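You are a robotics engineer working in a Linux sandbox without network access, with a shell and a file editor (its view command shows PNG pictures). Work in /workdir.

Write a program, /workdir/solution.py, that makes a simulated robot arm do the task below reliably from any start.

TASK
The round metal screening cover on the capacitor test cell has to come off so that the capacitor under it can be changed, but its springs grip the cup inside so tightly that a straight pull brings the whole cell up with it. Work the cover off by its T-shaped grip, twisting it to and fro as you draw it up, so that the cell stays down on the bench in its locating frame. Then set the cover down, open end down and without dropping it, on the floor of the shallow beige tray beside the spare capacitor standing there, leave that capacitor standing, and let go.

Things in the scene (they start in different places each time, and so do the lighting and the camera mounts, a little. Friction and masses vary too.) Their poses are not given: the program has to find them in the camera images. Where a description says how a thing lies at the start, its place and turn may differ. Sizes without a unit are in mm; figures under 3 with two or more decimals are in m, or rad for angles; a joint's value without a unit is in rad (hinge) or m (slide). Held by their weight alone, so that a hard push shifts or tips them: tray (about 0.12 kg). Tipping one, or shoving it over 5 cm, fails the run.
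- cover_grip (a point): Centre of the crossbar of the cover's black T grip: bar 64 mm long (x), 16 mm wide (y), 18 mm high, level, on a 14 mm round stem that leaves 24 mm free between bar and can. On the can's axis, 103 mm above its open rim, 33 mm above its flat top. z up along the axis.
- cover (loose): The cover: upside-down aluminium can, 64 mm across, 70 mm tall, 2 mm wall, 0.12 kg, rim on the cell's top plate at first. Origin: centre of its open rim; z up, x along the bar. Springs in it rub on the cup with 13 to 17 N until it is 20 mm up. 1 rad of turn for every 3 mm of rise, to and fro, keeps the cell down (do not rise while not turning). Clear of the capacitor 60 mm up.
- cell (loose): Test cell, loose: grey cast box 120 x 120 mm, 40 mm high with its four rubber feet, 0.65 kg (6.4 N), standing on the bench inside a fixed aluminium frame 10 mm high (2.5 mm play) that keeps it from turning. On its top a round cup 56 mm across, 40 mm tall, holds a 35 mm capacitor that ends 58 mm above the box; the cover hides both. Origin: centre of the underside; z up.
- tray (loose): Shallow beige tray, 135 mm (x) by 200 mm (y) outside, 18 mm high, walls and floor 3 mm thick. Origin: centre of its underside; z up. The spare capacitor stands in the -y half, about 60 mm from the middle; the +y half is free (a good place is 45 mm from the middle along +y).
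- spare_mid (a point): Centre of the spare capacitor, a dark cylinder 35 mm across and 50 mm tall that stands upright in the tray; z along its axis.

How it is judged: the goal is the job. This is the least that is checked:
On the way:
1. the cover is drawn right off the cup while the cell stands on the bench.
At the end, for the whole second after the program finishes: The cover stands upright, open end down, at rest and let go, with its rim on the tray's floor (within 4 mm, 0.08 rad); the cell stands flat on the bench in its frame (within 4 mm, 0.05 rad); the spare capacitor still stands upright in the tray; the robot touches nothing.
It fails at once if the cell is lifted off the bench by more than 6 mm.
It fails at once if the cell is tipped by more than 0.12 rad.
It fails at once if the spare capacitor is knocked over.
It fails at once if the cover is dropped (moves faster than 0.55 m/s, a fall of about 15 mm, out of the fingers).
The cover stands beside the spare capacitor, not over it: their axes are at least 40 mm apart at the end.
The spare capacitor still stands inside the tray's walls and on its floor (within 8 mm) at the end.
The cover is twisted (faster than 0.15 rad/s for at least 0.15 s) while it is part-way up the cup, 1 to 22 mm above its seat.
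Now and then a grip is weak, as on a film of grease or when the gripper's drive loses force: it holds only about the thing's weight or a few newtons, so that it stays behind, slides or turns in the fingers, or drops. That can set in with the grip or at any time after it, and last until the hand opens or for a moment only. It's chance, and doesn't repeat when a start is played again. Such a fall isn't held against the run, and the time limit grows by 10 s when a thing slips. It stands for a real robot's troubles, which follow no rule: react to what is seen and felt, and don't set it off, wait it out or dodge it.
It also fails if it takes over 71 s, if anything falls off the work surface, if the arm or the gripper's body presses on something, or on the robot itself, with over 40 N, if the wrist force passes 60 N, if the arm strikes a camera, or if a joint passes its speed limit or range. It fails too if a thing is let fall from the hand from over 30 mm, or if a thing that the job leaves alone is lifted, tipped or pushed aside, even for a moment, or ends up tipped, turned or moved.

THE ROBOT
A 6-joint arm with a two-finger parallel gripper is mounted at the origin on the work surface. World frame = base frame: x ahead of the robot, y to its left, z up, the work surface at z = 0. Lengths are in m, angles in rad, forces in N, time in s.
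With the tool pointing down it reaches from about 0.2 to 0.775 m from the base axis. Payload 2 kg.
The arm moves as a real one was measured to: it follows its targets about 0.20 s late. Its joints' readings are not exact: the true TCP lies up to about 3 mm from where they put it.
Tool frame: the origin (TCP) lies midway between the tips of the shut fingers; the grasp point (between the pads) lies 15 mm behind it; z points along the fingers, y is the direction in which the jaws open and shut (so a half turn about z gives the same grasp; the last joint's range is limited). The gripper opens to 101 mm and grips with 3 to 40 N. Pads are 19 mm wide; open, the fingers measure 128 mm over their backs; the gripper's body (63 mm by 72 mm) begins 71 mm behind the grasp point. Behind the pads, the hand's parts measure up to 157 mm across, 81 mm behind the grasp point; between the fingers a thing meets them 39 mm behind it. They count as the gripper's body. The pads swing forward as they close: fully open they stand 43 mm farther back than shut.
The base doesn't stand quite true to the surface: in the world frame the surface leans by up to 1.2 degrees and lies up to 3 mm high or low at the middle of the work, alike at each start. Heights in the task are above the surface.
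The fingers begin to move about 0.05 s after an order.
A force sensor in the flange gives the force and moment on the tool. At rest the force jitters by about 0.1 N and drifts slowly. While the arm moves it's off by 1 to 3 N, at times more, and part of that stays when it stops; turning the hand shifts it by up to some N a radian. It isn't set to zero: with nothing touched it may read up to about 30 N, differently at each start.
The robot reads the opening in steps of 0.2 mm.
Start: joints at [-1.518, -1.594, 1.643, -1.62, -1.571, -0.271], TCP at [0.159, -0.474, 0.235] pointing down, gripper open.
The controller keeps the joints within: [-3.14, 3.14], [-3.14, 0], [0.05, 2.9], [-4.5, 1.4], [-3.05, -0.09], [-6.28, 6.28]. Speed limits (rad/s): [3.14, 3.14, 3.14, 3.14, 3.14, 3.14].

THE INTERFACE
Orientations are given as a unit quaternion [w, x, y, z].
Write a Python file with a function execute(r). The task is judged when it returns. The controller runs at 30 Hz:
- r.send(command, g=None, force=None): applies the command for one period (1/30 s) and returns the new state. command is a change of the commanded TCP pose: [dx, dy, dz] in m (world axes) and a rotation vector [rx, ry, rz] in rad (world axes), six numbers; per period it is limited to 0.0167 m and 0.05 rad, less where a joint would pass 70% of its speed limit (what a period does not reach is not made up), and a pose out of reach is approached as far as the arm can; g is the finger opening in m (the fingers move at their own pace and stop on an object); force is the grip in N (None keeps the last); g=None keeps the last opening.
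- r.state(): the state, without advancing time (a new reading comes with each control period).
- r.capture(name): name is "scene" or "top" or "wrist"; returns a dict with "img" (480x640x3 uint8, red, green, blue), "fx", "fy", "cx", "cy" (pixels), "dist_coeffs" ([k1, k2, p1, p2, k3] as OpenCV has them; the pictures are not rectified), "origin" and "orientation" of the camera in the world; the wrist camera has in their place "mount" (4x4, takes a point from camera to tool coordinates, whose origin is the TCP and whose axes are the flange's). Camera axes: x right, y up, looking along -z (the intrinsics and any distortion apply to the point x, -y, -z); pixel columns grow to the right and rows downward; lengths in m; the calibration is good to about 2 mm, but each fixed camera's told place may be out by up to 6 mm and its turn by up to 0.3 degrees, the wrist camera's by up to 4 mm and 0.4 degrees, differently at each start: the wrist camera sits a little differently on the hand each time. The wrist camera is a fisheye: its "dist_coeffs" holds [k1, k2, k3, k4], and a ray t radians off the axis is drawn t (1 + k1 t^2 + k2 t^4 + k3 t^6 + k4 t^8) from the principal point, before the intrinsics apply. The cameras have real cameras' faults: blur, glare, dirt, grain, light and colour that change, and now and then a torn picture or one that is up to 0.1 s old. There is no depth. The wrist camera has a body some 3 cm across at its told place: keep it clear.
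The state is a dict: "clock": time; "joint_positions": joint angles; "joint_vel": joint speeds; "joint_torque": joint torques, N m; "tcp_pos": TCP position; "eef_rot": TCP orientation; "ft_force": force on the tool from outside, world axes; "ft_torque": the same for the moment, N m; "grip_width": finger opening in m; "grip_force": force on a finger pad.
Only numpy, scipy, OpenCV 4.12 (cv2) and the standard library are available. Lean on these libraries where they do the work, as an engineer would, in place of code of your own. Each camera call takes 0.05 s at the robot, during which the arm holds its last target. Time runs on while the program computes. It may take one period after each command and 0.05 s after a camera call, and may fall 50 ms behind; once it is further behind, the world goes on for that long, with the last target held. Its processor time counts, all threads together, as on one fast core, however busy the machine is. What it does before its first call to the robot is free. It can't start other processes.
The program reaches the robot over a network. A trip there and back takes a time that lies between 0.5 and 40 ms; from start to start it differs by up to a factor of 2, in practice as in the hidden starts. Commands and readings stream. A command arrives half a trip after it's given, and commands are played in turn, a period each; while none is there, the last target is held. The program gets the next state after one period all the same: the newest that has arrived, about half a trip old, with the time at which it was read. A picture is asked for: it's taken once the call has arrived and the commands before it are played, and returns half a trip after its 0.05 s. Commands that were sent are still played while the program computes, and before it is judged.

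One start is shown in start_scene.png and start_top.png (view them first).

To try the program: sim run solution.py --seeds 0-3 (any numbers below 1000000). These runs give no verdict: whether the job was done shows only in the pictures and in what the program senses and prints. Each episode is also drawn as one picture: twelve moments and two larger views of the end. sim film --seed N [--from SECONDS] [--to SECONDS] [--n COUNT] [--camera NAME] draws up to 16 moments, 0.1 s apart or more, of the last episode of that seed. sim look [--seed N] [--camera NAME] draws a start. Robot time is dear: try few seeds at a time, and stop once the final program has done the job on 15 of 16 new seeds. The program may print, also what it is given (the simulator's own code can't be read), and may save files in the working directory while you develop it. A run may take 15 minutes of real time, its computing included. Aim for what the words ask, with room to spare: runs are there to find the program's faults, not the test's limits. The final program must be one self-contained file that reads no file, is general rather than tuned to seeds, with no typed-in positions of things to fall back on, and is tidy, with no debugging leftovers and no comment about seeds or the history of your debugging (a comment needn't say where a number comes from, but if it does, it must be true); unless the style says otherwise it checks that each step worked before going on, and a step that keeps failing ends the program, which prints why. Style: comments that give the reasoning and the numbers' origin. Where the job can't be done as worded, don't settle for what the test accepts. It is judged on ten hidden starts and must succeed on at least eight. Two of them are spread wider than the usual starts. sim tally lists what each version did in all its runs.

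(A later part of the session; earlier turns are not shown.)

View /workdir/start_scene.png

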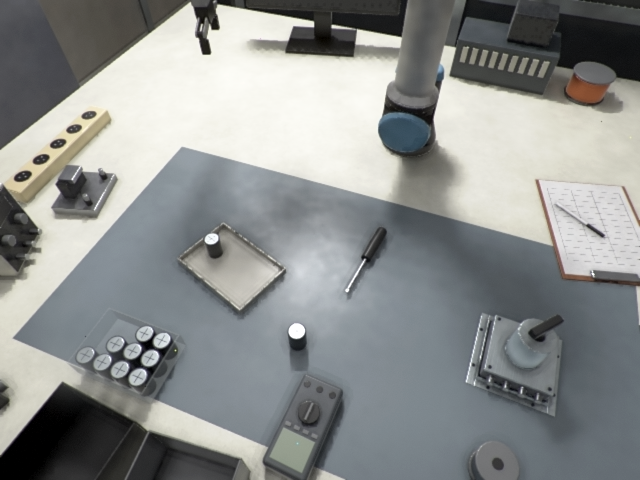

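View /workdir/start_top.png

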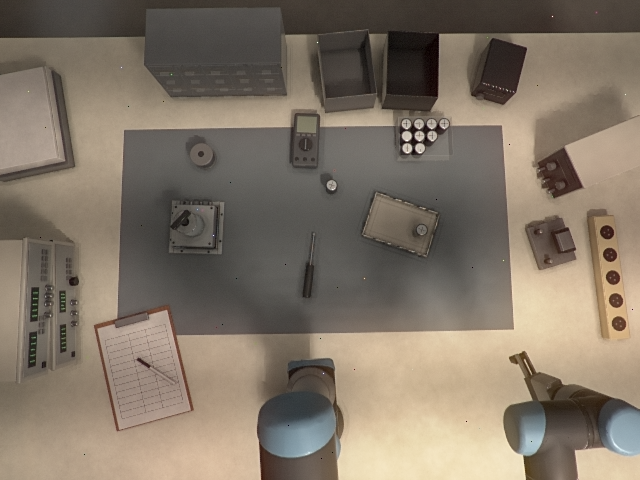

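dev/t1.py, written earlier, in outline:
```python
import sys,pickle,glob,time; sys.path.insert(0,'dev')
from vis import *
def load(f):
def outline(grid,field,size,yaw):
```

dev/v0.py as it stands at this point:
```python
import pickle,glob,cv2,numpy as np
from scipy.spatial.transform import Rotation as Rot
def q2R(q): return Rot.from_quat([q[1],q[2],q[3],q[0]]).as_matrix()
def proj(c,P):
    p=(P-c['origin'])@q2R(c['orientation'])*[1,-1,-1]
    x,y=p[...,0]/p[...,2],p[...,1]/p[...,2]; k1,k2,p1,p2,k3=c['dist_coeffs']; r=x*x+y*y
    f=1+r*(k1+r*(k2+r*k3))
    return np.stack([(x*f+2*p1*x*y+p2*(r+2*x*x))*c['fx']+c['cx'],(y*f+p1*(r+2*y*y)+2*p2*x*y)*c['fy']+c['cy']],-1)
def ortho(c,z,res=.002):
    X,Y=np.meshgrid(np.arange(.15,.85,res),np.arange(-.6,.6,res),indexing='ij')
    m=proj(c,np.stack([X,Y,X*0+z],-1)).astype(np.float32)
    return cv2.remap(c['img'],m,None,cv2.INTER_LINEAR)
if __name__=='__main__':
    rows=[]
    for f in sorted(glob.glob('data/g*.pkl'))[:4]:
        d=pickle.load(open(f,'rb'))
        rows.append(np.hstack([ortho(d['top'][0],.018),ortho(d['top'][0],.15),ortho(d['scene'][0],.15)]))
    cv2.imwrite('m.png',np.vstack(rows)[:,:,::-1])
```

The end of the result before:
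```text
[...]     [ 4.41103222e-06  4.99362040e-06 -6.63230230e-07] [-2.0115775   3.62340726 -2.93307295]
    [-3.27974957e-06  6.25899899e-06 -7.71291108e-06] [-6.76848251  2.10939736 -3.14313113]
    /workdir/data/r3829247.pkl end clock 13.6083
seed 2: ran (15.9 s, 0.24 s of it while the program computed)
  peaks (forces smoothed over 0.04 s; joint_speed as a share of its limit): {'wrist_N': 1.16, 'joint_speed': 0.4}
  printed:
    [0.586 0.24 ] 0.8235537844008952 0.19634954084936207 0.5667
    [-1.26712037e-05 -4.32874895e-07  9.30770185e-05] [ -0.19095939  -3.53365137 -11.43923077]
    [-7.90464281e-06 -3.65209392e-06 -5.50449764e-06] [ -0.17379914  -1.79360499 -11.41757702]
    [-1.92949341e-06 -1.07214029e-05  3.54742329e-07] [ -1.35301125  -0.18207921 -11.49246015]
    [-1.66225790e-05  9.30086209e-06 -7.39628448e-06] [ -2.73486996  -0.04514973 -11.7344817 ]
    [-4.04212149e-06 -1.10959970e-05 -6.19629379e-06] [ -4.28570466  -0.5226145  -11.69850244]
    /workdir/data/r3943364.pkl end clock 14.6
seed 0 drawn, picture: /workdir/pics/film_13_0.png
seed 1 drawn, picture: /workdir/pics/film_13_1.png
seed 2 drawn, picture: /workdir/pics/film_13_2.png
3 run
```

```bash
cd /workdir; python3 -c "
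import pickle,cv2,numpy as np
rows=[]
for k in ('4005024','3829247','3943364'):
    st,sh=pickle.load(open(f'data/r{k}.pkl','rb'))
    w=[c['img'] for n,c,s in sh if n=='wrist']
    rows.append(np.vstack([w[i] for i in (0,2,3,6)]))
cv2.imwrite('m.png',np.hstack(rows)[:,:,::-1])"
```

View /workdir/m.png

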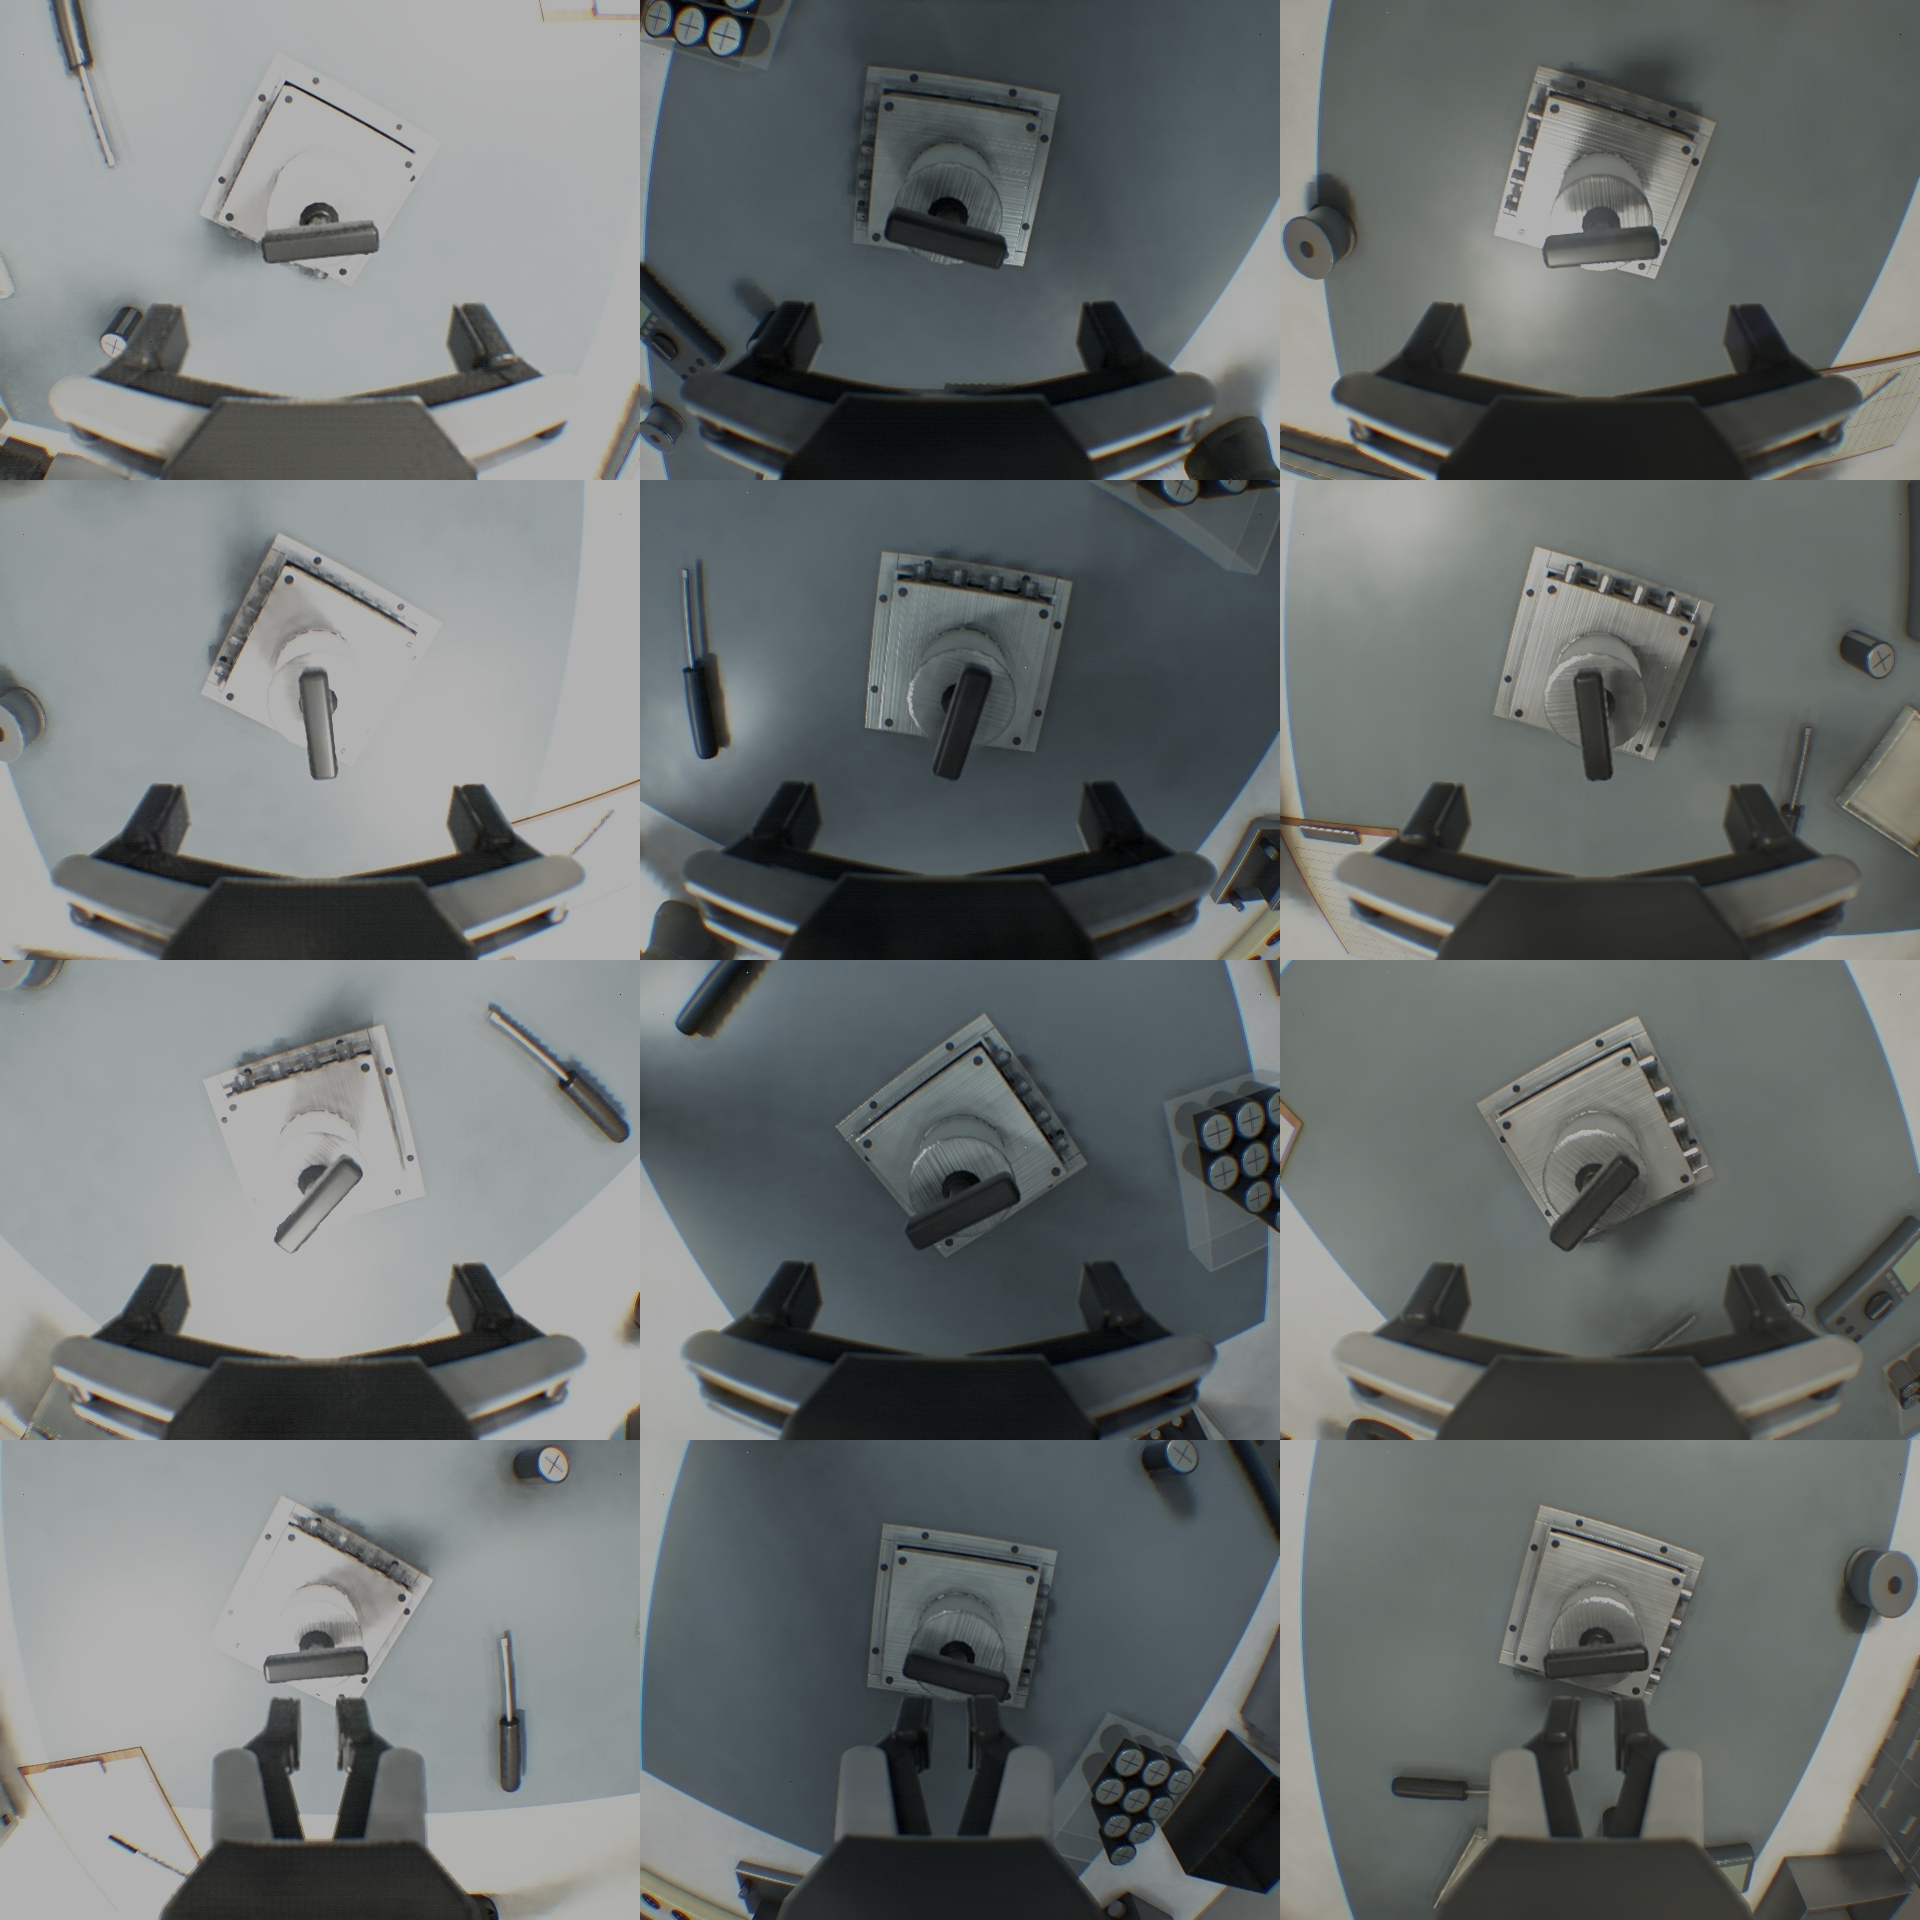

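```bash
cd /workdir; cat > dev/fit.py <<'E'
import copy
from scipy.ndimage import map_coordinates
BAR_ROUND=0.003
CORNERS=np.array([[i,j,k] for i in (-1,1) for j in (-1,1) for k in (-1,1)])
def remount(view,e):
    v=copy.copy(view)
    v.origin=view.origin+view.tool@e[:3]
    v.R=view.R@Rotation.from_rotvec(e[3:6]).as_matrix()
    return v
def bar_edges(view,grey,pose,reach):
    R=rot_z(pose[3]); core=CORNERS*(BAR/2-BAR_ROUND)
    px=view.project(core@R.T+pose[:3])
    hull=cv2.convexHull(px.astype(np.float32),returnPoints=False)[:,0]
    pts,normals=[],[]
    for a,b in zip(hull,np.roll(hull,-1)):
        d=px[b]-px[a]; L=np.linalg.norm(d); n=np.array([d[1],-d[0]])/L
        n*=np.sign(n@(px[a]-px.mean(0)))
        k=int(L/2.5)+1
        for t in (np.arange(k)+.5)/k:
            pts.append(core[a]+t*(core[b]-core[a])); normals.append(n)
    pts,normals=np.array(pts),np.array(normals)
    world=pts@R.T+pose[:3]
    pad=BAR_ROUND*view.f[0]/np.linalg.norm(world-view.origin,axis=1)
    at=view.project(world)+normals*pad[:,None]
    a=np.linspace(0,2*np.pi,16)
    stem=np.vstack([np.c_[.013*np.cos(a),.013*np.sin(a),a*0+z] for z in (-.033,-.02)])
    stem=cv2.convexHull(view.project(stem+pose[:3]).astype(np.float32))
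    free=np.array([cv2.pointPolygonTest(stem,tuple(p),False)<0 for p in at+2*normals])
    s=np.arange(-reach-1,reach+1.01,.5)
    line=at[:,None]+s[None,:,None]*normals[:,None]
    prof=map_coordinates(grey,[line[...,1],line[...,0]],order=1,mode='nearest')
    slope=prof[:,2:]-prof[:,:-2]
    i=slope[:,1:-1].argmax(1)+1; j=np.arange(len(i))
    l,m,h=slope[j,i-1],slope[j,i],slope[j,i+1]
    off=s[i+1]+.25*(l-h)/np.minimum(l-2*m+h,-1e-6)
    ok=free&(m>2)&(m>=l)&(m>=h)
    return pts[ok],normals[ok],(at+normals*(off-pad)[:,None])[ok],free.sum()
def seek_bar(view,near,reach=.03):
    G=Grid(near[:2]-reach-.05,near[:2]+reach+.05,.002); plan=G.plan(view,near[2])
    x,y=np.meshgrid(G.xs,G.ys); mask=np.hypot(x-near[0],y-near[1])<reach
    best=max(((*G.peak(np.where(mask,barscore(G,plan,a),-9)),a) for a in np.arange(0,np.pi,np.pi/36)),key=lambda t:t[1])
    return np.r_[best[0],near[2],best[2]],best[1]
def fit_bar(views,pose):
    greys=[cv2.GaussianBlur(v.img[...,1].astype(np.float32),(0,0),.8) for v in views]
    x=np.r_[pose,np.zeros(6)]; sig=np.r_[.02,.02,.005,.3,[.002]*3,[.004]*3]; x0=x.copy()
    for reach in (10,6,3,2):
        E=[bar_edges(remount(v,x[4:]),g,x[:4],reach) for v,g in zip(views,greys)]
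        def res(x):
            return [((remount(v,x[4:]).project(p@rot_z(x[3]).T+x[:3])-t)*n).sum(1) for v,(p,n,t,_) in zip(views,E)]
        def cost(x):
            e=np.concatenate(res(x)); c=reach/3
            return np.r_[.3*np.sign(e)*c*np.sqrt(np.log1p((e/c)**2)),(x-x0)/sig]
        x=least_squares(cost,x,x_scale=sig,max_nfev=12).x
    return x,[(np.sum(abs(e)<1.2)/k[3]).round(2) for e,k in zip(res(x),E)],E
E
cat dev/vis.py dev/fit.py > dev/vf.py
cat > dev/t3.py <<'E'
import sys,pickle,time; sys.path.insert(0,'dev')
from vf import *
np.set_printoptions(precision=2,suppress=True,linewidth=150)
rows=[]
for k in ('4005024','3829247','3943364'):
    st,sh=pickle.load(open(f'data/r{k}.pkl','rb'))
    w=[(View(c,s),s) for n,c,s in sh if n=='wrist'][:5]; vs=[v for v,s in w]
    near=np.r_[w[0][1]['tcp_pos'][:2],.143]
    for v in vs: p,s=seek_bar(v,near); print(p*1000,s)
    for idx in ([0],[2],[4],[0,4],[0,2],[2,4],[1,3],[0,2,4],range(5)):
        t=time.time(); x,q,E=fit_bar([vs[i] for i in idx],p); print(list(idx),x*1000,np.array(q),round(time.time()-t,2))
    ims=[]
    for v,e in zip(vs,E):
        v2=remount(v,x[4:]); c=v2.project(x[:3]).astype(int)-75
        im=cv2.resize(v.img[c[1]:c[1]+150,c[0]:c[0]+150],None,fx=2.6,fy=2.6,interpolation=cv2.INTER_CUBIC); im=cv2.normalize(im,None,0,255,cv2.NORM_MINMAX)
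        for p in v2.project(e[0]@rot_z(x[3]).T+x[:3])+e[1]*5.8: cv2.circle(im,tuple(((p-c+.5)*2.6).astype(int)),1,(255,0,0),-1)
        ims.append(im)
    rows.append(np.hstack(ims))
cv2.imwrite('m.png',np.vstack(rows)[:,:,::-1])
E
python3 dev/t3.py
```

View /workdir/m.png

```text
[ 499.99  222.    143.   1919.86] 0.436093807220459
[ 499.99  230.    143.   1658.06] 0.5237641334533691
[ 497.99  230.    143.   1658.06] 0.3849830627441406
[ 499.99  228.    143.   1658.06] 0.35378122329711914
[ 499.99  228.    143.   1832.6 ] 0.41268205642700195
[0] [ 500.39  230.13  140.06 1691.64    0.     -0.02   -0.47   -0.13    0.05    0.04] [0.64] 0.25
[2] [ 496.23  233.6   139.43 1670.4     0.06   -0.04   -0.57   -0.22   -0.16   -0.05] [0.76] 0.24
[4] [ 501.4   229.56  142.54 2010.63   -0.01    0.02   -0.07   -0.05   -0.01   -0.03] [0.36] 0.26
[0, 4] [ 497.37  229.    142.22 1683.95    1.5    -0.57   -0.12    1.21    0.57    0.03] [0.56 0.62] 0.35
[0, 2] [ 499.01  228.39  140.84 1686.18    0.76   -1.4    -0.35    0.55    1.13   -0.03] [0.63 0.35] 0.43
[2, 4] [ 495.55  227.28  141.29 1672.09    0.4     0.75   -0.27    0.25   -0.85   -0.04] [0.38 0.63] 0.4
[1, 3] [ 496.4   230.42  142.91 1681.06    0.89    0.35   -0.01    0.74   -0.34    0.01] [0.58 0.6 ] 0.37
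[0, 2, 4] [ 497.33  229.38  141.26 1680.28    1.92   -0.85   -0.28    1.62    0.57   -0.07] [0.59 0.56 0.64] 0.51
[0, 1, 2, 3, 4] [ 497.38  229.46  140.15 1682.86    2.33   -0.76   -0.46    2.03    0.5    -0.07] [0.63 0.61 0.6  0.57 0.64] 0.85
[ 574.   -221.99  143.   3054.33] 0.6830530166625977
[ 568.   -225.99  143.   3054.33] 0.6090836524963379
[ 568.   -225.99  143.     87.27] 0.6852693557739258
[ 568.   -225.99  143.    261.8 ] 0.5412070751190186
[ 576.   -227.99  143.      0.  ] 0.47513914108276367
[0] [ 579.74 -231.86  144.46  117.19   -0.05    0.02    0.23    0.02    0.     -0.01] [0.7] 0.26
[2] [ 573.42 -223.13  144.    111.37    0.01    0.05    0.16    0.12    0.03    0.01] [0.71] 0.27
[4] [ 577.14 -229.49  143.44  106.56    0.02   -0.      0.07    0.15    0.01   -0.02] [0.64] 0.21
[0, 4] [ 578.56 -230.53  142.77  113.41   -0.86    0.82   -0.04   -0.64   -0.7     0.  ] [0.67 0.74] 0.38
[0, 2] [ 577.06 -226.77  137.14  113.23   -2.15    1.75   -0.94   -2.13   -1.49    0.03] [0.64 0.52] 0.43
[2, 4] [ 578.32 -223.81  146.54  108.43    2.48    2.26    0.57    2.3    -1.9     0.01] [0.67 0.69] 0.39
[1, 3] [ 572.12 -230.22  140.08  106.4    -1.36   -1.15   -0.47   -1.33    1.11    0.03] [0.46 0.74] 0.37
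[0, 2, 4] [ 573.98 -231.07  140.03  109.84   -0.85    5.08   -0.48   -0.75   -4.63   -0.03] [0.67 0.39 0.56] 0.52
[0, 1, 2, 3, 4] [ 577.15 -230.73  140.73  109.68   -0.38    2.24   -0.36   -0.32   -1.92    0.02] [0.66 0.01 0.26 0.66 0.57] 0.93
[591.99 243.99 143.   523.6 ] 0.2930870056152344
[ 571.99  235.99  143.   2967.06] 0.5038051605224609
[575.99 235.99 143.    87.27] 0.5881795883178711
[579.99 235.99 143.   261.8 ] 0.3935966491699219
[581.99 235.99 143.   523.6 ] 0.3573117256164551
[0] [583.79 240.95 141.45 558.72   0.05   0.03  -0.25  -0.05  -0.02  -0.  ] [0.29] 0.26
[2] [587.62 236.64 142.76 613.12  -0.06  -0.    -0.04  -0.07   0.01  -0.02] [0.27] 0.25
[4] [585.9  238.16 139.27 297.2   -0.01  -0.04  -0.6   -0.13   0.08   0.06] [0.7] 0.21
[0, 4] [584.69 242.05 142.9  300.54   1.57  -0.93  -0.02   1.35   0.9    0.05] [0.59 0.58] 0.42
[0, 2] [587.14 239.37 142.51 608.81   0.34  -1.99  -0.08   0.25   1.82  -0.01] [0.26 0.25] 0.42
[2, 4] [586.23 240.52 140.61 290.72   1.2    0.65  -0.38   0.97  -0.73  -0.03] [0.57 0.63] 0.43
[1, 3] [582.21 240.81 143.23 302.69   1.16  -0.25   0.04   1.09   0.23   0.04] [0.61 0.6 ] 0.43
[0, 2, 4] [584.23 241.87 141.89 300.83   1.96  -1.13  -0.18   1.67   1.01   0.02] [0.53 0.48 0.6 ] 0.57
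[0, 1, 2, 3, 4] [583.84 241.87 139.01 296.52   3.32  -0.94  -0.64   3.03   0.67  -0.06] [0.66 0.74 0.7  0.57 0.68] 0.98
```

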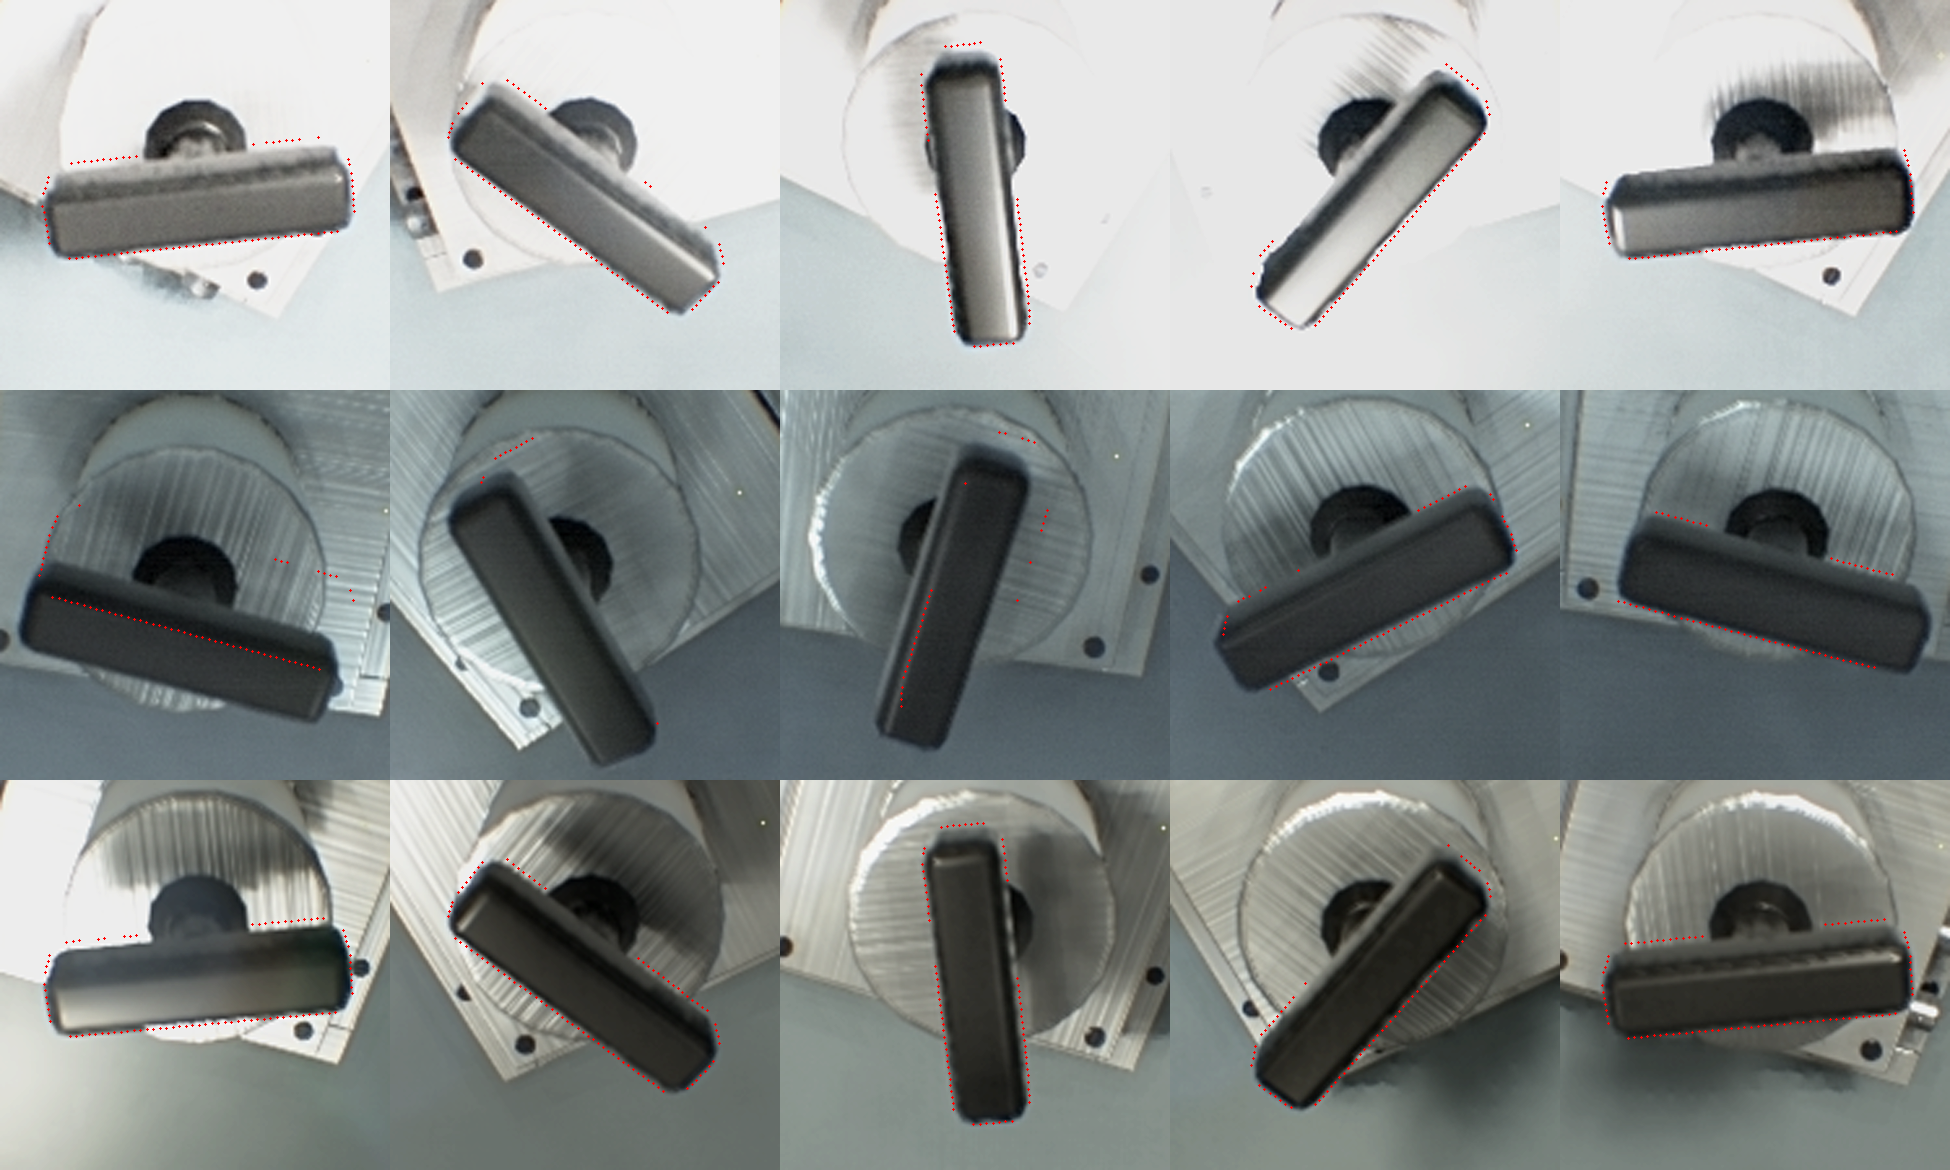

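```bash
cd /workdir; cat > dev/fit.py <<'E'
import copy
from scipy.ndimage import map_coordinates
BAR_ROUND=0.005
SHRINK=0.0
CORNERS=np.array([[i,j,k] for i in (-1,1) for j in (-1,1) for k in (-1,1)])
def remount(view,e):
    v=copy.copy(view)
    v.origin=view.origin+view.tool@e[:3]
    v.R=view.R@Rotation.from_rotvec(e[3:6]).as_matrix()
    return v
def silhouette(view,pose):
    R=rot_z(pose[3]); core=CORNERS*(BAR/2-BAR_ROUND)
    px=view.project(core@R.T+pose[:3])
    hull=cv2.convexHull(px.astype(np.float32),returnPoints=False)[:,0]
    pts,normals=[],[]
    for a,b in zip(hull,np.roll(hull,-1)):
        d=px[b]-px[a]; L=np.linalg.norm(d); n=np.array([d[1],-d[0]])/L
        n*=np.sign(n@(px[a]-px.mean(0)))
        k=int(L/(3.5 if L>40 else 1.2))+1
        for t in (np.arange(k)+.5)/k:
            pts.append(core[a]+t*(core[b]-core[a])); normals.append(n)
    pts,normals=np.array(pts),np.array(normals)
    world=pts@R.T+pose[:3]
    pad=(BAR_ROUND-SHRINK)*view.f[0]/np.linalg.norm(world-view.origin,axis=1)
    at=view.project(world)+normals*pad[:,None]
    a=np.linspace(0,2*np.pi,16)
    stem=np.vstack([np.c_[.013*np.cos(a),.013*np.sin(a),a*0+z] for z in (-.033,-.02)])
    stem=cv2.convexHull(view.project(stem+pose[:3]).astype(np.float32))
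    free=np.array([cv2.pointPolygonTest(stem,tuple(p),False)<0 for p in at+2*normals])
    return pts[free],normals[free],at[free],pad[free]
def bar_edges(view,grey,pose,reach):
    pts,normals,at,pad=silhouette(view,pose)
    s=np.arange(-reach-1,reach+1.01,.5)
    line=at[:,None]+s[None,:,None]*normals[:,None]
    prof=map_coordinates(grey,[line[...,1],line[...,0]],order=1,mode='nearest')
    slope=prof[:,2:]-prof[:,:-2]
    i=slope[:,1:-1].argmax(1)+1; j=np.arange(len(i))
    l,m,h=slope[j,i-1],slope[j,i],slope[j,i+1]
    off=s[i+1]+.25*(l-h)/np.minimum(l-2*m+h,-1e-6)
    ok=(m>2)&(m>=l)&(m>=h)
    return pts[ok],normals[ok],(at+normals*(off-pad)[:,None])[ok],len(ok)
def seek_bar(view,near,reach=50,yaws=np.arange(0,np.pi,np.pi/60)):
    g=cv2.GaussianBlur(np.log(view.img.mean(-1,dtype=np.float32)+10),(0,0),1.8)
    grad=np.dstack([cv2.Sobel(g,-1,*d,scale=1/8) for d in ((1,0),(0,1))])
    grad/=np.linalg.norm(grad,axis=-1,keepdims=True)+.02
    grad=np.pad(grad,((200,200),(200,200),(0,0)))
    best=(-1,)
    for a in yaws:
        _,N,at,_=silhouette(view,np.r_[near,a])
        S=sum(grad[v-reach:v+reach+1:2,u-reach:u+reach+1:2]@n for (u,v),n in zip(np.round(at).astype(int)+200,N.astype(np.float32)))/len(N)
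        _,s,_,loc=cv2.minMaxLoc(S)
        if s>best[0]: best=(s,a,np.array(loc)*2-reach)
    target=view.project(near)+best[2]
    xy=least_squares(lambda p:view.project(np.r_[p,near[2]])-target,near[:2]).x
    return np.r_[xy,near[2],best[1]],best[0]
def fit_bar(views,starts):
    greys=[cv2.GaussianBlur(v.img[...,1].astype(np.float32),(0,0),.8) for v in views]
    pose=starts[-1]
    x=np.r_[pose,np.zeros(6)]; sig=np.r_[.02,.02,.005,.3,[.002]*3,[.004]*3]; x0=x.copy()
    E=[bar_edges(v,g,p,5) for v,g,p in zip(views,greys,starts)]
    for reach in (30,4,3,3):
        if reach<30: E=[bar_edges(remount(v,x[4:]),g,x[:4],reach) for v,g in zip(views,greys)]
        def res(x):
            return [((remount(v,x[4:]).project(p@rot_z(x[3]).T+x[:3])-t)*n).sum(1) for v,(p,n,t,_) in zip(views,E)]
        def cost(x):
            e=np.concatenate(res(x)); c=reach/3
            return np.r_[.3*np.sign(e)*c*np.sqrt(np.log1p((e/c)**2)),(x-x0)/sig]
        x=least_squares(cost,x,x_scale=sig,max_nfev=12).x
    return x,[(np.sum(abs(e)<1.2)/k[3]).round(2) for e,k in zip(res(x),E)],E
E
cat dev/vis.py dev/fit.py > dev/vf.py
cat > dev/t3.py <<'E'
import sys,pickle,time; sys.path.insert(0,'dev')
from vf import *
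import vf
np.set_printoptions(precision=2,suppress=True,linewidth=150)
rows=[]
for k in ('4005024','3829247','3943364'):
    st,sh=pickle.load(open(f'data/r{k}.pkl','rb'))
    w=[(View(c,s),s) for n,c,s in sh if n=='wrist'][:5]; vs=[v for v,s in w]
    near=np.r_[w[0][1]['tcp_pos'][:2],.143]; P=[]
    vf.BAR_ROUND,vf.SHRINK=.005,0
    for v in vs: t=time.time(); p,s=seek_bar(v,near); print(p*1000,s,round(time.time()-t,2)); P.append(p)
    for p in P: p[3]=P[0][3]+(p[3]-P[0][3]+np.pi/2)%np.pi-np.pi/2
    for ro in (.003,.004,.005,.006):
      for sk in (0,.0004,.0008):
        vf.BAR_ROUND,vf.SHRINK=ro,sk
        x,q,E=fit_bar(vs,P); print(ro,sk,x*1000,np.mean(q).round(2))
    vf.BAR_ROUND,vf.SHRINK=.005,.0004
    for idx in ([0],[2],[4],[0,4],[1,3],[0,2,4],range(5)):
        t=time.time(); x,q,E=fit_bar([vs[i] for i in idx],[P[i] for i in idx]); print(list(idx),x*1000,np.array(q),round(time.time()-t,2))
    ims=[]
    for v,e in zip(vs,E):
        v2=remount(v,x[4:]); c=v2.project(x[:3]).astype(int)-75
        im=cv2.resize(v.img[c[1]:c[1]+150,c[0]:c[0]+150],None,fx=2.6,fy=2.6,interpolation=cv2.INTER_CUBIC); im=cv2.normalize(im,None,0,255,cv2.NORM_MINMAX)
        for p in silhouette(v2,x[:4])[2]: cv2.circle(im,tuple(((p-c+.5)*2.6).astype(int)),1,(255,0,0),-1)
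        ims.append(im)
    rows.append(np.hstack(ims))
cv2.imwrite('m.png',np.vstack(rows)[:,:,::-1])
E
python3 dev/t3.py
```

View /workdir/m.png

```text
[ 500.35  230.17  143.   1675.52] 0.8085066080093384 0.36
[ 498.97  232.04  143.   1675.52] 0.760927140712738 0.35
[ 495.82  232.74  143.   1675.52] 0.7859544157981873 0.35
[ 494.72  229.75  143.   1675.52] 0.7046622633934021 0.35
[ 494.44  228.02  143.   1675.52] 0.8221932649612427 0.34
0.003 0 [ 497.31  229.64  136.95 1680.54    3.94   -0.7    -0.97    3.72    0.5    -0.09] 0.69
0.003 0.0004 [ 497.31  229.46  139.27 1680.69    3.24   -0.74   -0.6     3.21    0.66   -0.03] 0.79
0.003 0.0008 [ 497.29  229.34  141.8  1680.16    2.41   -0.73   -0.19    2.35    0.84    0.05] 0.89
0.004 0 [ 497.3   229.47  138.77 1679.88    3.43   -0.74   -0.68    3.27    0.53   -0.09] 0.75
0.004 0.0004 [ 497.28  229.37  141.16 1679.2     2.65   -0.75   -0.29    2.59    0.64   -0.04] 0.88
0.004 0.0008 [ 497.31  229.31  143.76 1680.53    1.74   -0.74    0.12    1.56    0.8     0.04] 0.89
0.005 0 [ 497.28  229.38  140.62 1679.93    2.84   -0.75   -0.38    2.68    0.57   -0.07] 0.86
0.005 0.0004 [ 497.28  229.34  142.98 1679.44    2.02   -0.75   -0.      1.87    0.65   -0.03] 0.92
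0.005 0.0008 [ 497.38  229.27  145.51 1680.3     1.17   -0.79    0.4     0.97    0.78    0.02] 0.88
0.006 0 [ 497.27  229.35  142.41 1678.47    2.23   -0.75   -0.09    2.03    0.61   -0.05] 0.87
0.006 0.0004 [ 497.35  229.3   144.7  1679.43    1.46   -0.77    0.27    1.31    0.69   -0.02] 0.9
0.006 0.0008 [ 497.46  229.22  146.92 1679.7     0.79   -0.83    0.63    0.69    0.78    0.  ] 0.85
[0] [ 499.73  230.17  143.09 1682.39   -0.01    0.      0.01   -0.03   -0.01   -0.01] [0.99] 0.13
[2] [ 496.4   231.9   143.09 1676.42   -0.01    0.01    0.02    0.02   -0.06   -0.02] [1.] 0.12
[4] [ 495.19  228.23  143.78 1679.89   -0.01    0.      0.13    0.08   -0.01   -0.  ] [1.] 0.11
[0, 4] [ 497.27  229.19  143.89 1681.29    1.66   -0.78    0.14    1.46    0.72   -0.01] [0.99 1.  ] 0.19
[1, 3] [ 497.38  229.62  142.5  1679.27    2.11   -0.81   -0.08    1.82    0.81    0.01] [0.76 0.85] 0.34
[0, 2, 4] [ 497.28  229.25  143.64 1678.8     1.79   -0.78    0.1     1.58    0.55   -0.08] [0.99 0.98 1.  ] 0.29
[0, 1, 2, 3, 4] [ 497.28  229.34  142.98 1679.44    2.02   -0.75   -0.      1.87    0.65   -0.03] [0.99 0.75 0.98 0.86 1.  ] 0.49
[ 579.01 -217.91  143.    104.72] 0.8591356873512268 0.36
[ 574.41 -218.99  143.    104.72] 0.8531510829925537 0.35
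[ 571.96 -224.36  143.    104.72] 0.8591630458831787 0.36
[ 573.82 -228.96  143.     52.36] 0.8050706386566162 0.3
[ 578.08 -229.97  143.    104.72] 0.8517224788665771 0.31
0.003 0 [ 578.41 -224.02  145.48  107.57    2.87    2.3     0.4     3.04   -1.71    0.12] 0.78
0.003 0.0004 [ 578.48 -224.04  147.84  108.49    2.12    2.29    0.77    2.23   -1.51    0.21] 0.88
0.003 0.0008 [ 578.47 -224.01  150.39  108.17    1.25    2.22    1.18    1.1    -1.43    0.23] 0.9
0.004 0 [ 578.44 -224.01  147.08  109.02    2.4     2.22    0.65    2.58   -1.66    0.12] 0.86
0.004 0.0004 [ 578.45 -224.    149.6   108.84    1.54    2.2     1.06    1.53   -1.41    0.23] 0.89
0.004 0.0008 [ 578.41 -223.96  152.21  108.87    0.62    2.12    1.47    0.44   -1.47    0.18] 0.91
0.005 0 [ 578.44 -223.98  148.66  108.45    1.92    2.16    0.91    2.01   -1.56    0.14] 0.88
0.005 0.0004 [ 578.42 -223.94  151.17  110.87    1.03    2.11    1.31    0.95   -1.46    0.17] 0.9
0.005 0.0008 [ 578.42 -223.88  153.56  111.94    0.23    2.04    1.69    0.23   -1.59    0.1 ] 0.83
0.006 0 [ 578.41 -223.93  150.12  110.59    1.46    2.09    1.14    1.48   -1.54    0.13] 0.89
0.006 0.0004 [ 578.44 -223.86  152.41  114.19    0.71    2.03    1.51    0.8    -1.57    0.1 ] 0.84
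0.006 0.0008 [ 578.56 -223.83  154.29  112.72    0.22    2.01    1.81    0.49   -1.64    0.07] 0.75
[0] [ 580.09 -221.35  150.07  113.8    -0.04   -0.      1.13    0.25    0.06    0.02] [0.9] 0.16
[2] [ 574.6  -223.46  145.04  106.36   -0.03   -0.      0.33    0.22    0.09    0.04] [0.86] 0.21
[4] [ 576.67 -226.6   150.08  107.07   -0.04    0.      1.13    0.34    0.08    0.03] [0.99] 0.14
[0, 4] [ 578.31 -223.97  151.42  107.23    0.86    2.02    1.35    0.99   -1.73    0.03] [0.94 0.99] 0.22
[1, 3] [ 578.56 -223.79  150.65  112.5     1.37    2.02    1.22    1.46   -1.71    0.02] [0.87 0.85] 0.22
[0, 2, 4] [ 578.37 -223.98  151.16  108.86    0.94    2.07    1.31    1.05   -1.56    0.12] [0.94 0.84 0.99] 0.27
[0, 1, 2, 3, 4] [ 578.42 -223.94  151.17  110.87    1.03    2.11    1.31    0.95   -1.46    0.17] [0.94 0.88 0.84 0.85 0.99] 0.43
[582.94 244.22 143.   314.16] 0.8100793361663818 0.29
[580.45 242.4  143.   314.16] 0.8568722605705261 0.28
[581.12 240.16 143.   314.16] 0.8342719078063965 0.32
[582.86 239.24 143.   314.16] 0.7660974860191345 0.23
[586.21 238.84 143.   261.8 ] 0.753348171710968 0.26
0.003 0 [583.8  241.94 137.44 296.3    4.14  -0.96  -0.89   3.93   0.59  -0.16] 0.82
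0.003 0.0004 [583.89 241.95 139.93 297.63   3.32  -0.94  -0.49   3.06   0.73  -0.09] 0.9
0.003 0.0008 [583.96 241.92 142.59 299.04   2.41  -0.92  -0.07   1.89   0.94   0.02] 0.92
0.004 0 [583.85 241.94 139.18 296.68   3.61  -0.95  -0.61   3.35   0.69  -0.11] 0.88
0.004 0.0004 [583.91 241.92 141.73 298.13   2.73  -0.93  -0.2    2.32   0.83  -0.03] 0.93
0.004 0.0008 [583.96 241.89 144.32 299.62   1.84  -0.91   0.21   1.24   0.95   0.03] 0.91
0.005 0 [583.87 241.89 140.99 296.63   3.    -0.93  -0.32   2.58   0.74  -0.07] 0.92
0.005 0.0004 [583.91 241.89 143.46 298.03   2.14  -0.91   0.07   1.63   0.8   -0.03] 0.93
0.005 0.0008 [583.99 241.83 145.83 300.05   1.37  -0.88   0.45   0.85   0.94   0.04] 0.84
0.006 0 [583.86 241.85 142.8  296.49   2.37  -0.9   -0.03   1.91   0.73  -0.06] 0.91
0.006 0.0004 [583.93 241.81 145.05 296.29   1.63  -0.86   0.33   1.19   0.78  -0.02] 0.86
0.006 0.0008 [584.07 241.8  146.76 297.28   1.29  -0.84   0.6    0.98   0.92   0.05] 0.77
[0] [582.37 244.33 143.22 303.62   0.    -0.01   0.03  -0.02   0.03   0.01] [1.] 0.1
[2] [581.47 240.38 143.11 297.7   -0.     0.     0.02   0.03  -0.06  -0.02] [0.95] 0.15
[4] [585.71 239.43 143.16 290.97  -0.01   0.     0.03  -0.08  -0.01  -0.01] [0.97] 0.16
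[0, 4] [584.   241.9  143.77 298.66   2.    -0.93   0.12   1.6    0.88  -0.01] [1.   0.96] 0.23
[1, 3] [583.67 241.56 143.65 299.55   1.93  -0.68   0.1    1.52   0.7    0.02] [1.   0.79] 0.3
[0, 2, 4] [583.98 241.93 143.63 297.42   2.07  -0.92   0.1    1.63   0.76  -0.06] [1.   0.97 0.96] 0.29
[0, 1, 2, 3, 4] [583.91 241.89 143.46 298.03   2.14  -0.91   0.07   1.63   0.8   -0.03] [1.   0.97 0.95 0.76 0.96] 0.45
```

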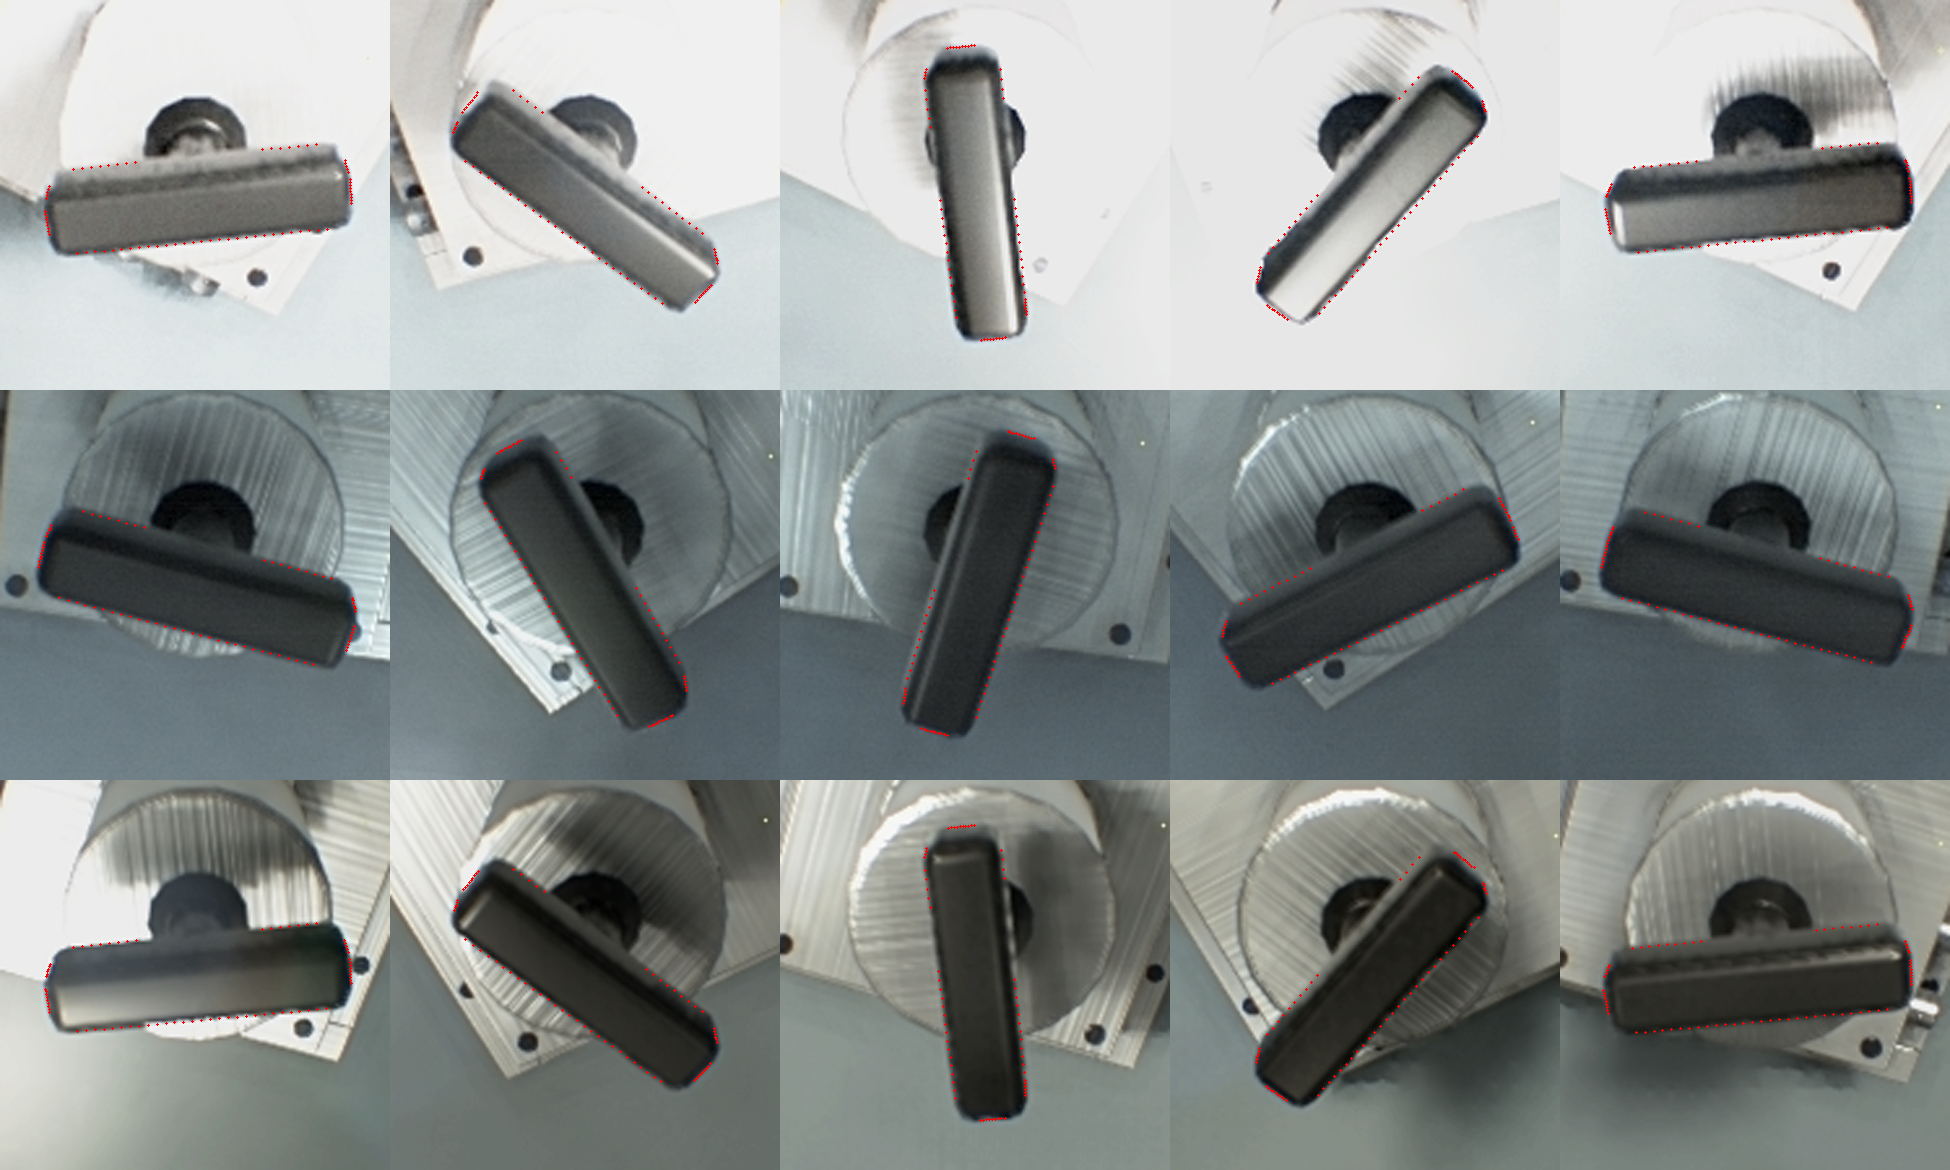

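```bash
cd /workdir; cat > dev/tray.py <<'E'
def circle(grid,field,r):
    u,v=grid.kernel_xy(r+grid.step*2); d=np.hypot(u,v); a=np.arctan2(v,u)
    k=np.exp(-.5*((d-r)/grid.step)**2); k/=k.sum()
    return cv2.filter2D(field[0],-1,(k*np.cos(2*a)).astype(np.float32))+cv2.filter2D(field[1],-1,(k*np.sin(2*a)).astype(np.float32))
def find_tray(vs,G):
    sp=lambda s:cv2.dilate(s,np.ones((3,3)))
    fs=[edge_field(G.plan(v,.015)) for v in vs]
    p,s,a=max(((*G.peak(np.mean([sp(outline(G,x,TRAY[:2]-.002,a)) for x in fs],0)),a) for a in np.arange(0,np.pi,np.pi/36)),key=lambda t:t[1])
    F=Grid(p-.14,p+.14,.002); out=[]
    x,y=np.meshgrid(F.xs,F.ys); near=np.hypot(x-p[0],y-p[1])<.02
    for v in vs:
        f=edge_field(F.plan(v,.015))
        q,s2,b=max(((*F.peak(np.where(near,outline(F,f,TRAY[:2]-.002,b),-1)),b) for b in a+np.linspace(-.08,.08,9)),key=lambda t:t[1])
        u=np.cos(b)*(x-q[0])+np.sin(b)*(y-q[1]); w=-np.sin(b)*(x-q[0])+np.cos(b)*(y-q[1])
        inside=(abs(u)<.05)&(abs(w)<.083)
        C=circle(F,edge_field(F.plan(v,.053)),SPARE_R)
        c,sc=F.peak(np.where(inside,C,-1)); loc=rot_z(-b)[:2,:2]@(c-q)
        other=F.peak(np.where(inside&(w*loc[1]<0),C,-1))[1]
        out.append(np.r_[q,b,s2,loc,sc,other])
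    return s,np.array(out)
E
cat dev/vis.py dev/fit.py dev/tray.py > dev/vf.py
cat > dev/t4.py <<'E'
import sys,glob; sys.path.insert(0,'dev')
from t1 import load
from vf import *
np.set_printoptions(precision=3,suppress=True,linewidth=150)
G=Grid((.15,-.62),(.86,.62),.004)
for f in sorted(glob.glob('data/g*.pkl')):
    s,o=find_tray(load(f),G); print(f,round(s,2)); print(o)
E
python3 dev/t4.py
```

```text
data/g1799216398906.pkl 0.75
[[ 0.594  0.296  3.074  0.84  -0.003  0.044  0.652  0.274]
 [ 0.604  0.286  3.074  0.854 -0.034  0.052  0.56   0.329]]
data/g1799216399486.pkl 0.75
[[ 0.578 -0.24   0.155  0.682  0.015 -0.049  0.613  0.266]
 [ 0.564 -0.246  0.155  0.807  0.04  -0.03   0.707  0.195]]
data/g3797754.pkl 0.69
[[ 0.528  0.358  0.235  0.809  0.016 -0.053  0.623  0.297]
 [ 0.534  0.364  0.215  0.797  0.011 -0.054  0.626  0.24 ]]
data/g3839688.pkl 0.69
[[ 0.45  -0.26   2.92   0.671 -0.011  0.039  0.678  0.297]
 [ 0.446 -0.266  2.92   0.827 -0.008  0.037  0.577  0.562]]
data/g3929089.pkl 0.79
[[ 0.464 -0.216  0.215  0.73   0.005 -0.034  0.732  0.262]
 [ 0.462 -0.222  0.195  0.855  0.005 -0.038  0.689  0.289]]
data/g3932745.pkl 0.74
[[ 0.596 -0.242  0.06   0.7   -0.006 -0.03   0.58   0.224]
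 [ 0.584 -0.242  0.04   0.847  0.018 -0.007  0.687  0.34 ]]
data/g3943364.pkl 0.7
[[ 0.532 -0.172  2.84   0.698 -0.024  0.022  0.654  0.25 ]
 [ 0.526 -0.162  2.84   0.793 -0.045  0.005  0.677  0.388]]
data/g4073624.pkl 0.71
[[ 0.546  0.184  2.9    0.738 -0.028  0.04   0.616  0.335]
 [ 0.548  0.188  2.9    0.817 -0.027  0.043  0.646  0.285]]
data/g4148918.pkl 0.72
[[ 0.528 -0.252  3.054  0.694 -0.027  0.054  0.648  0.194]
 [ 0.528 -0.254  3.034  0.793 -0.025  0.05   0.596  0.19 ]]
data/g4200663.pkl 0.72
[[ 0.66  -0.148  3.034  0.602 -0.011  0.043  0.652  0.212]
 [ 0.66  -0.148  3.034  0.771 -0.032  0.017  0.674  0.147]]
```

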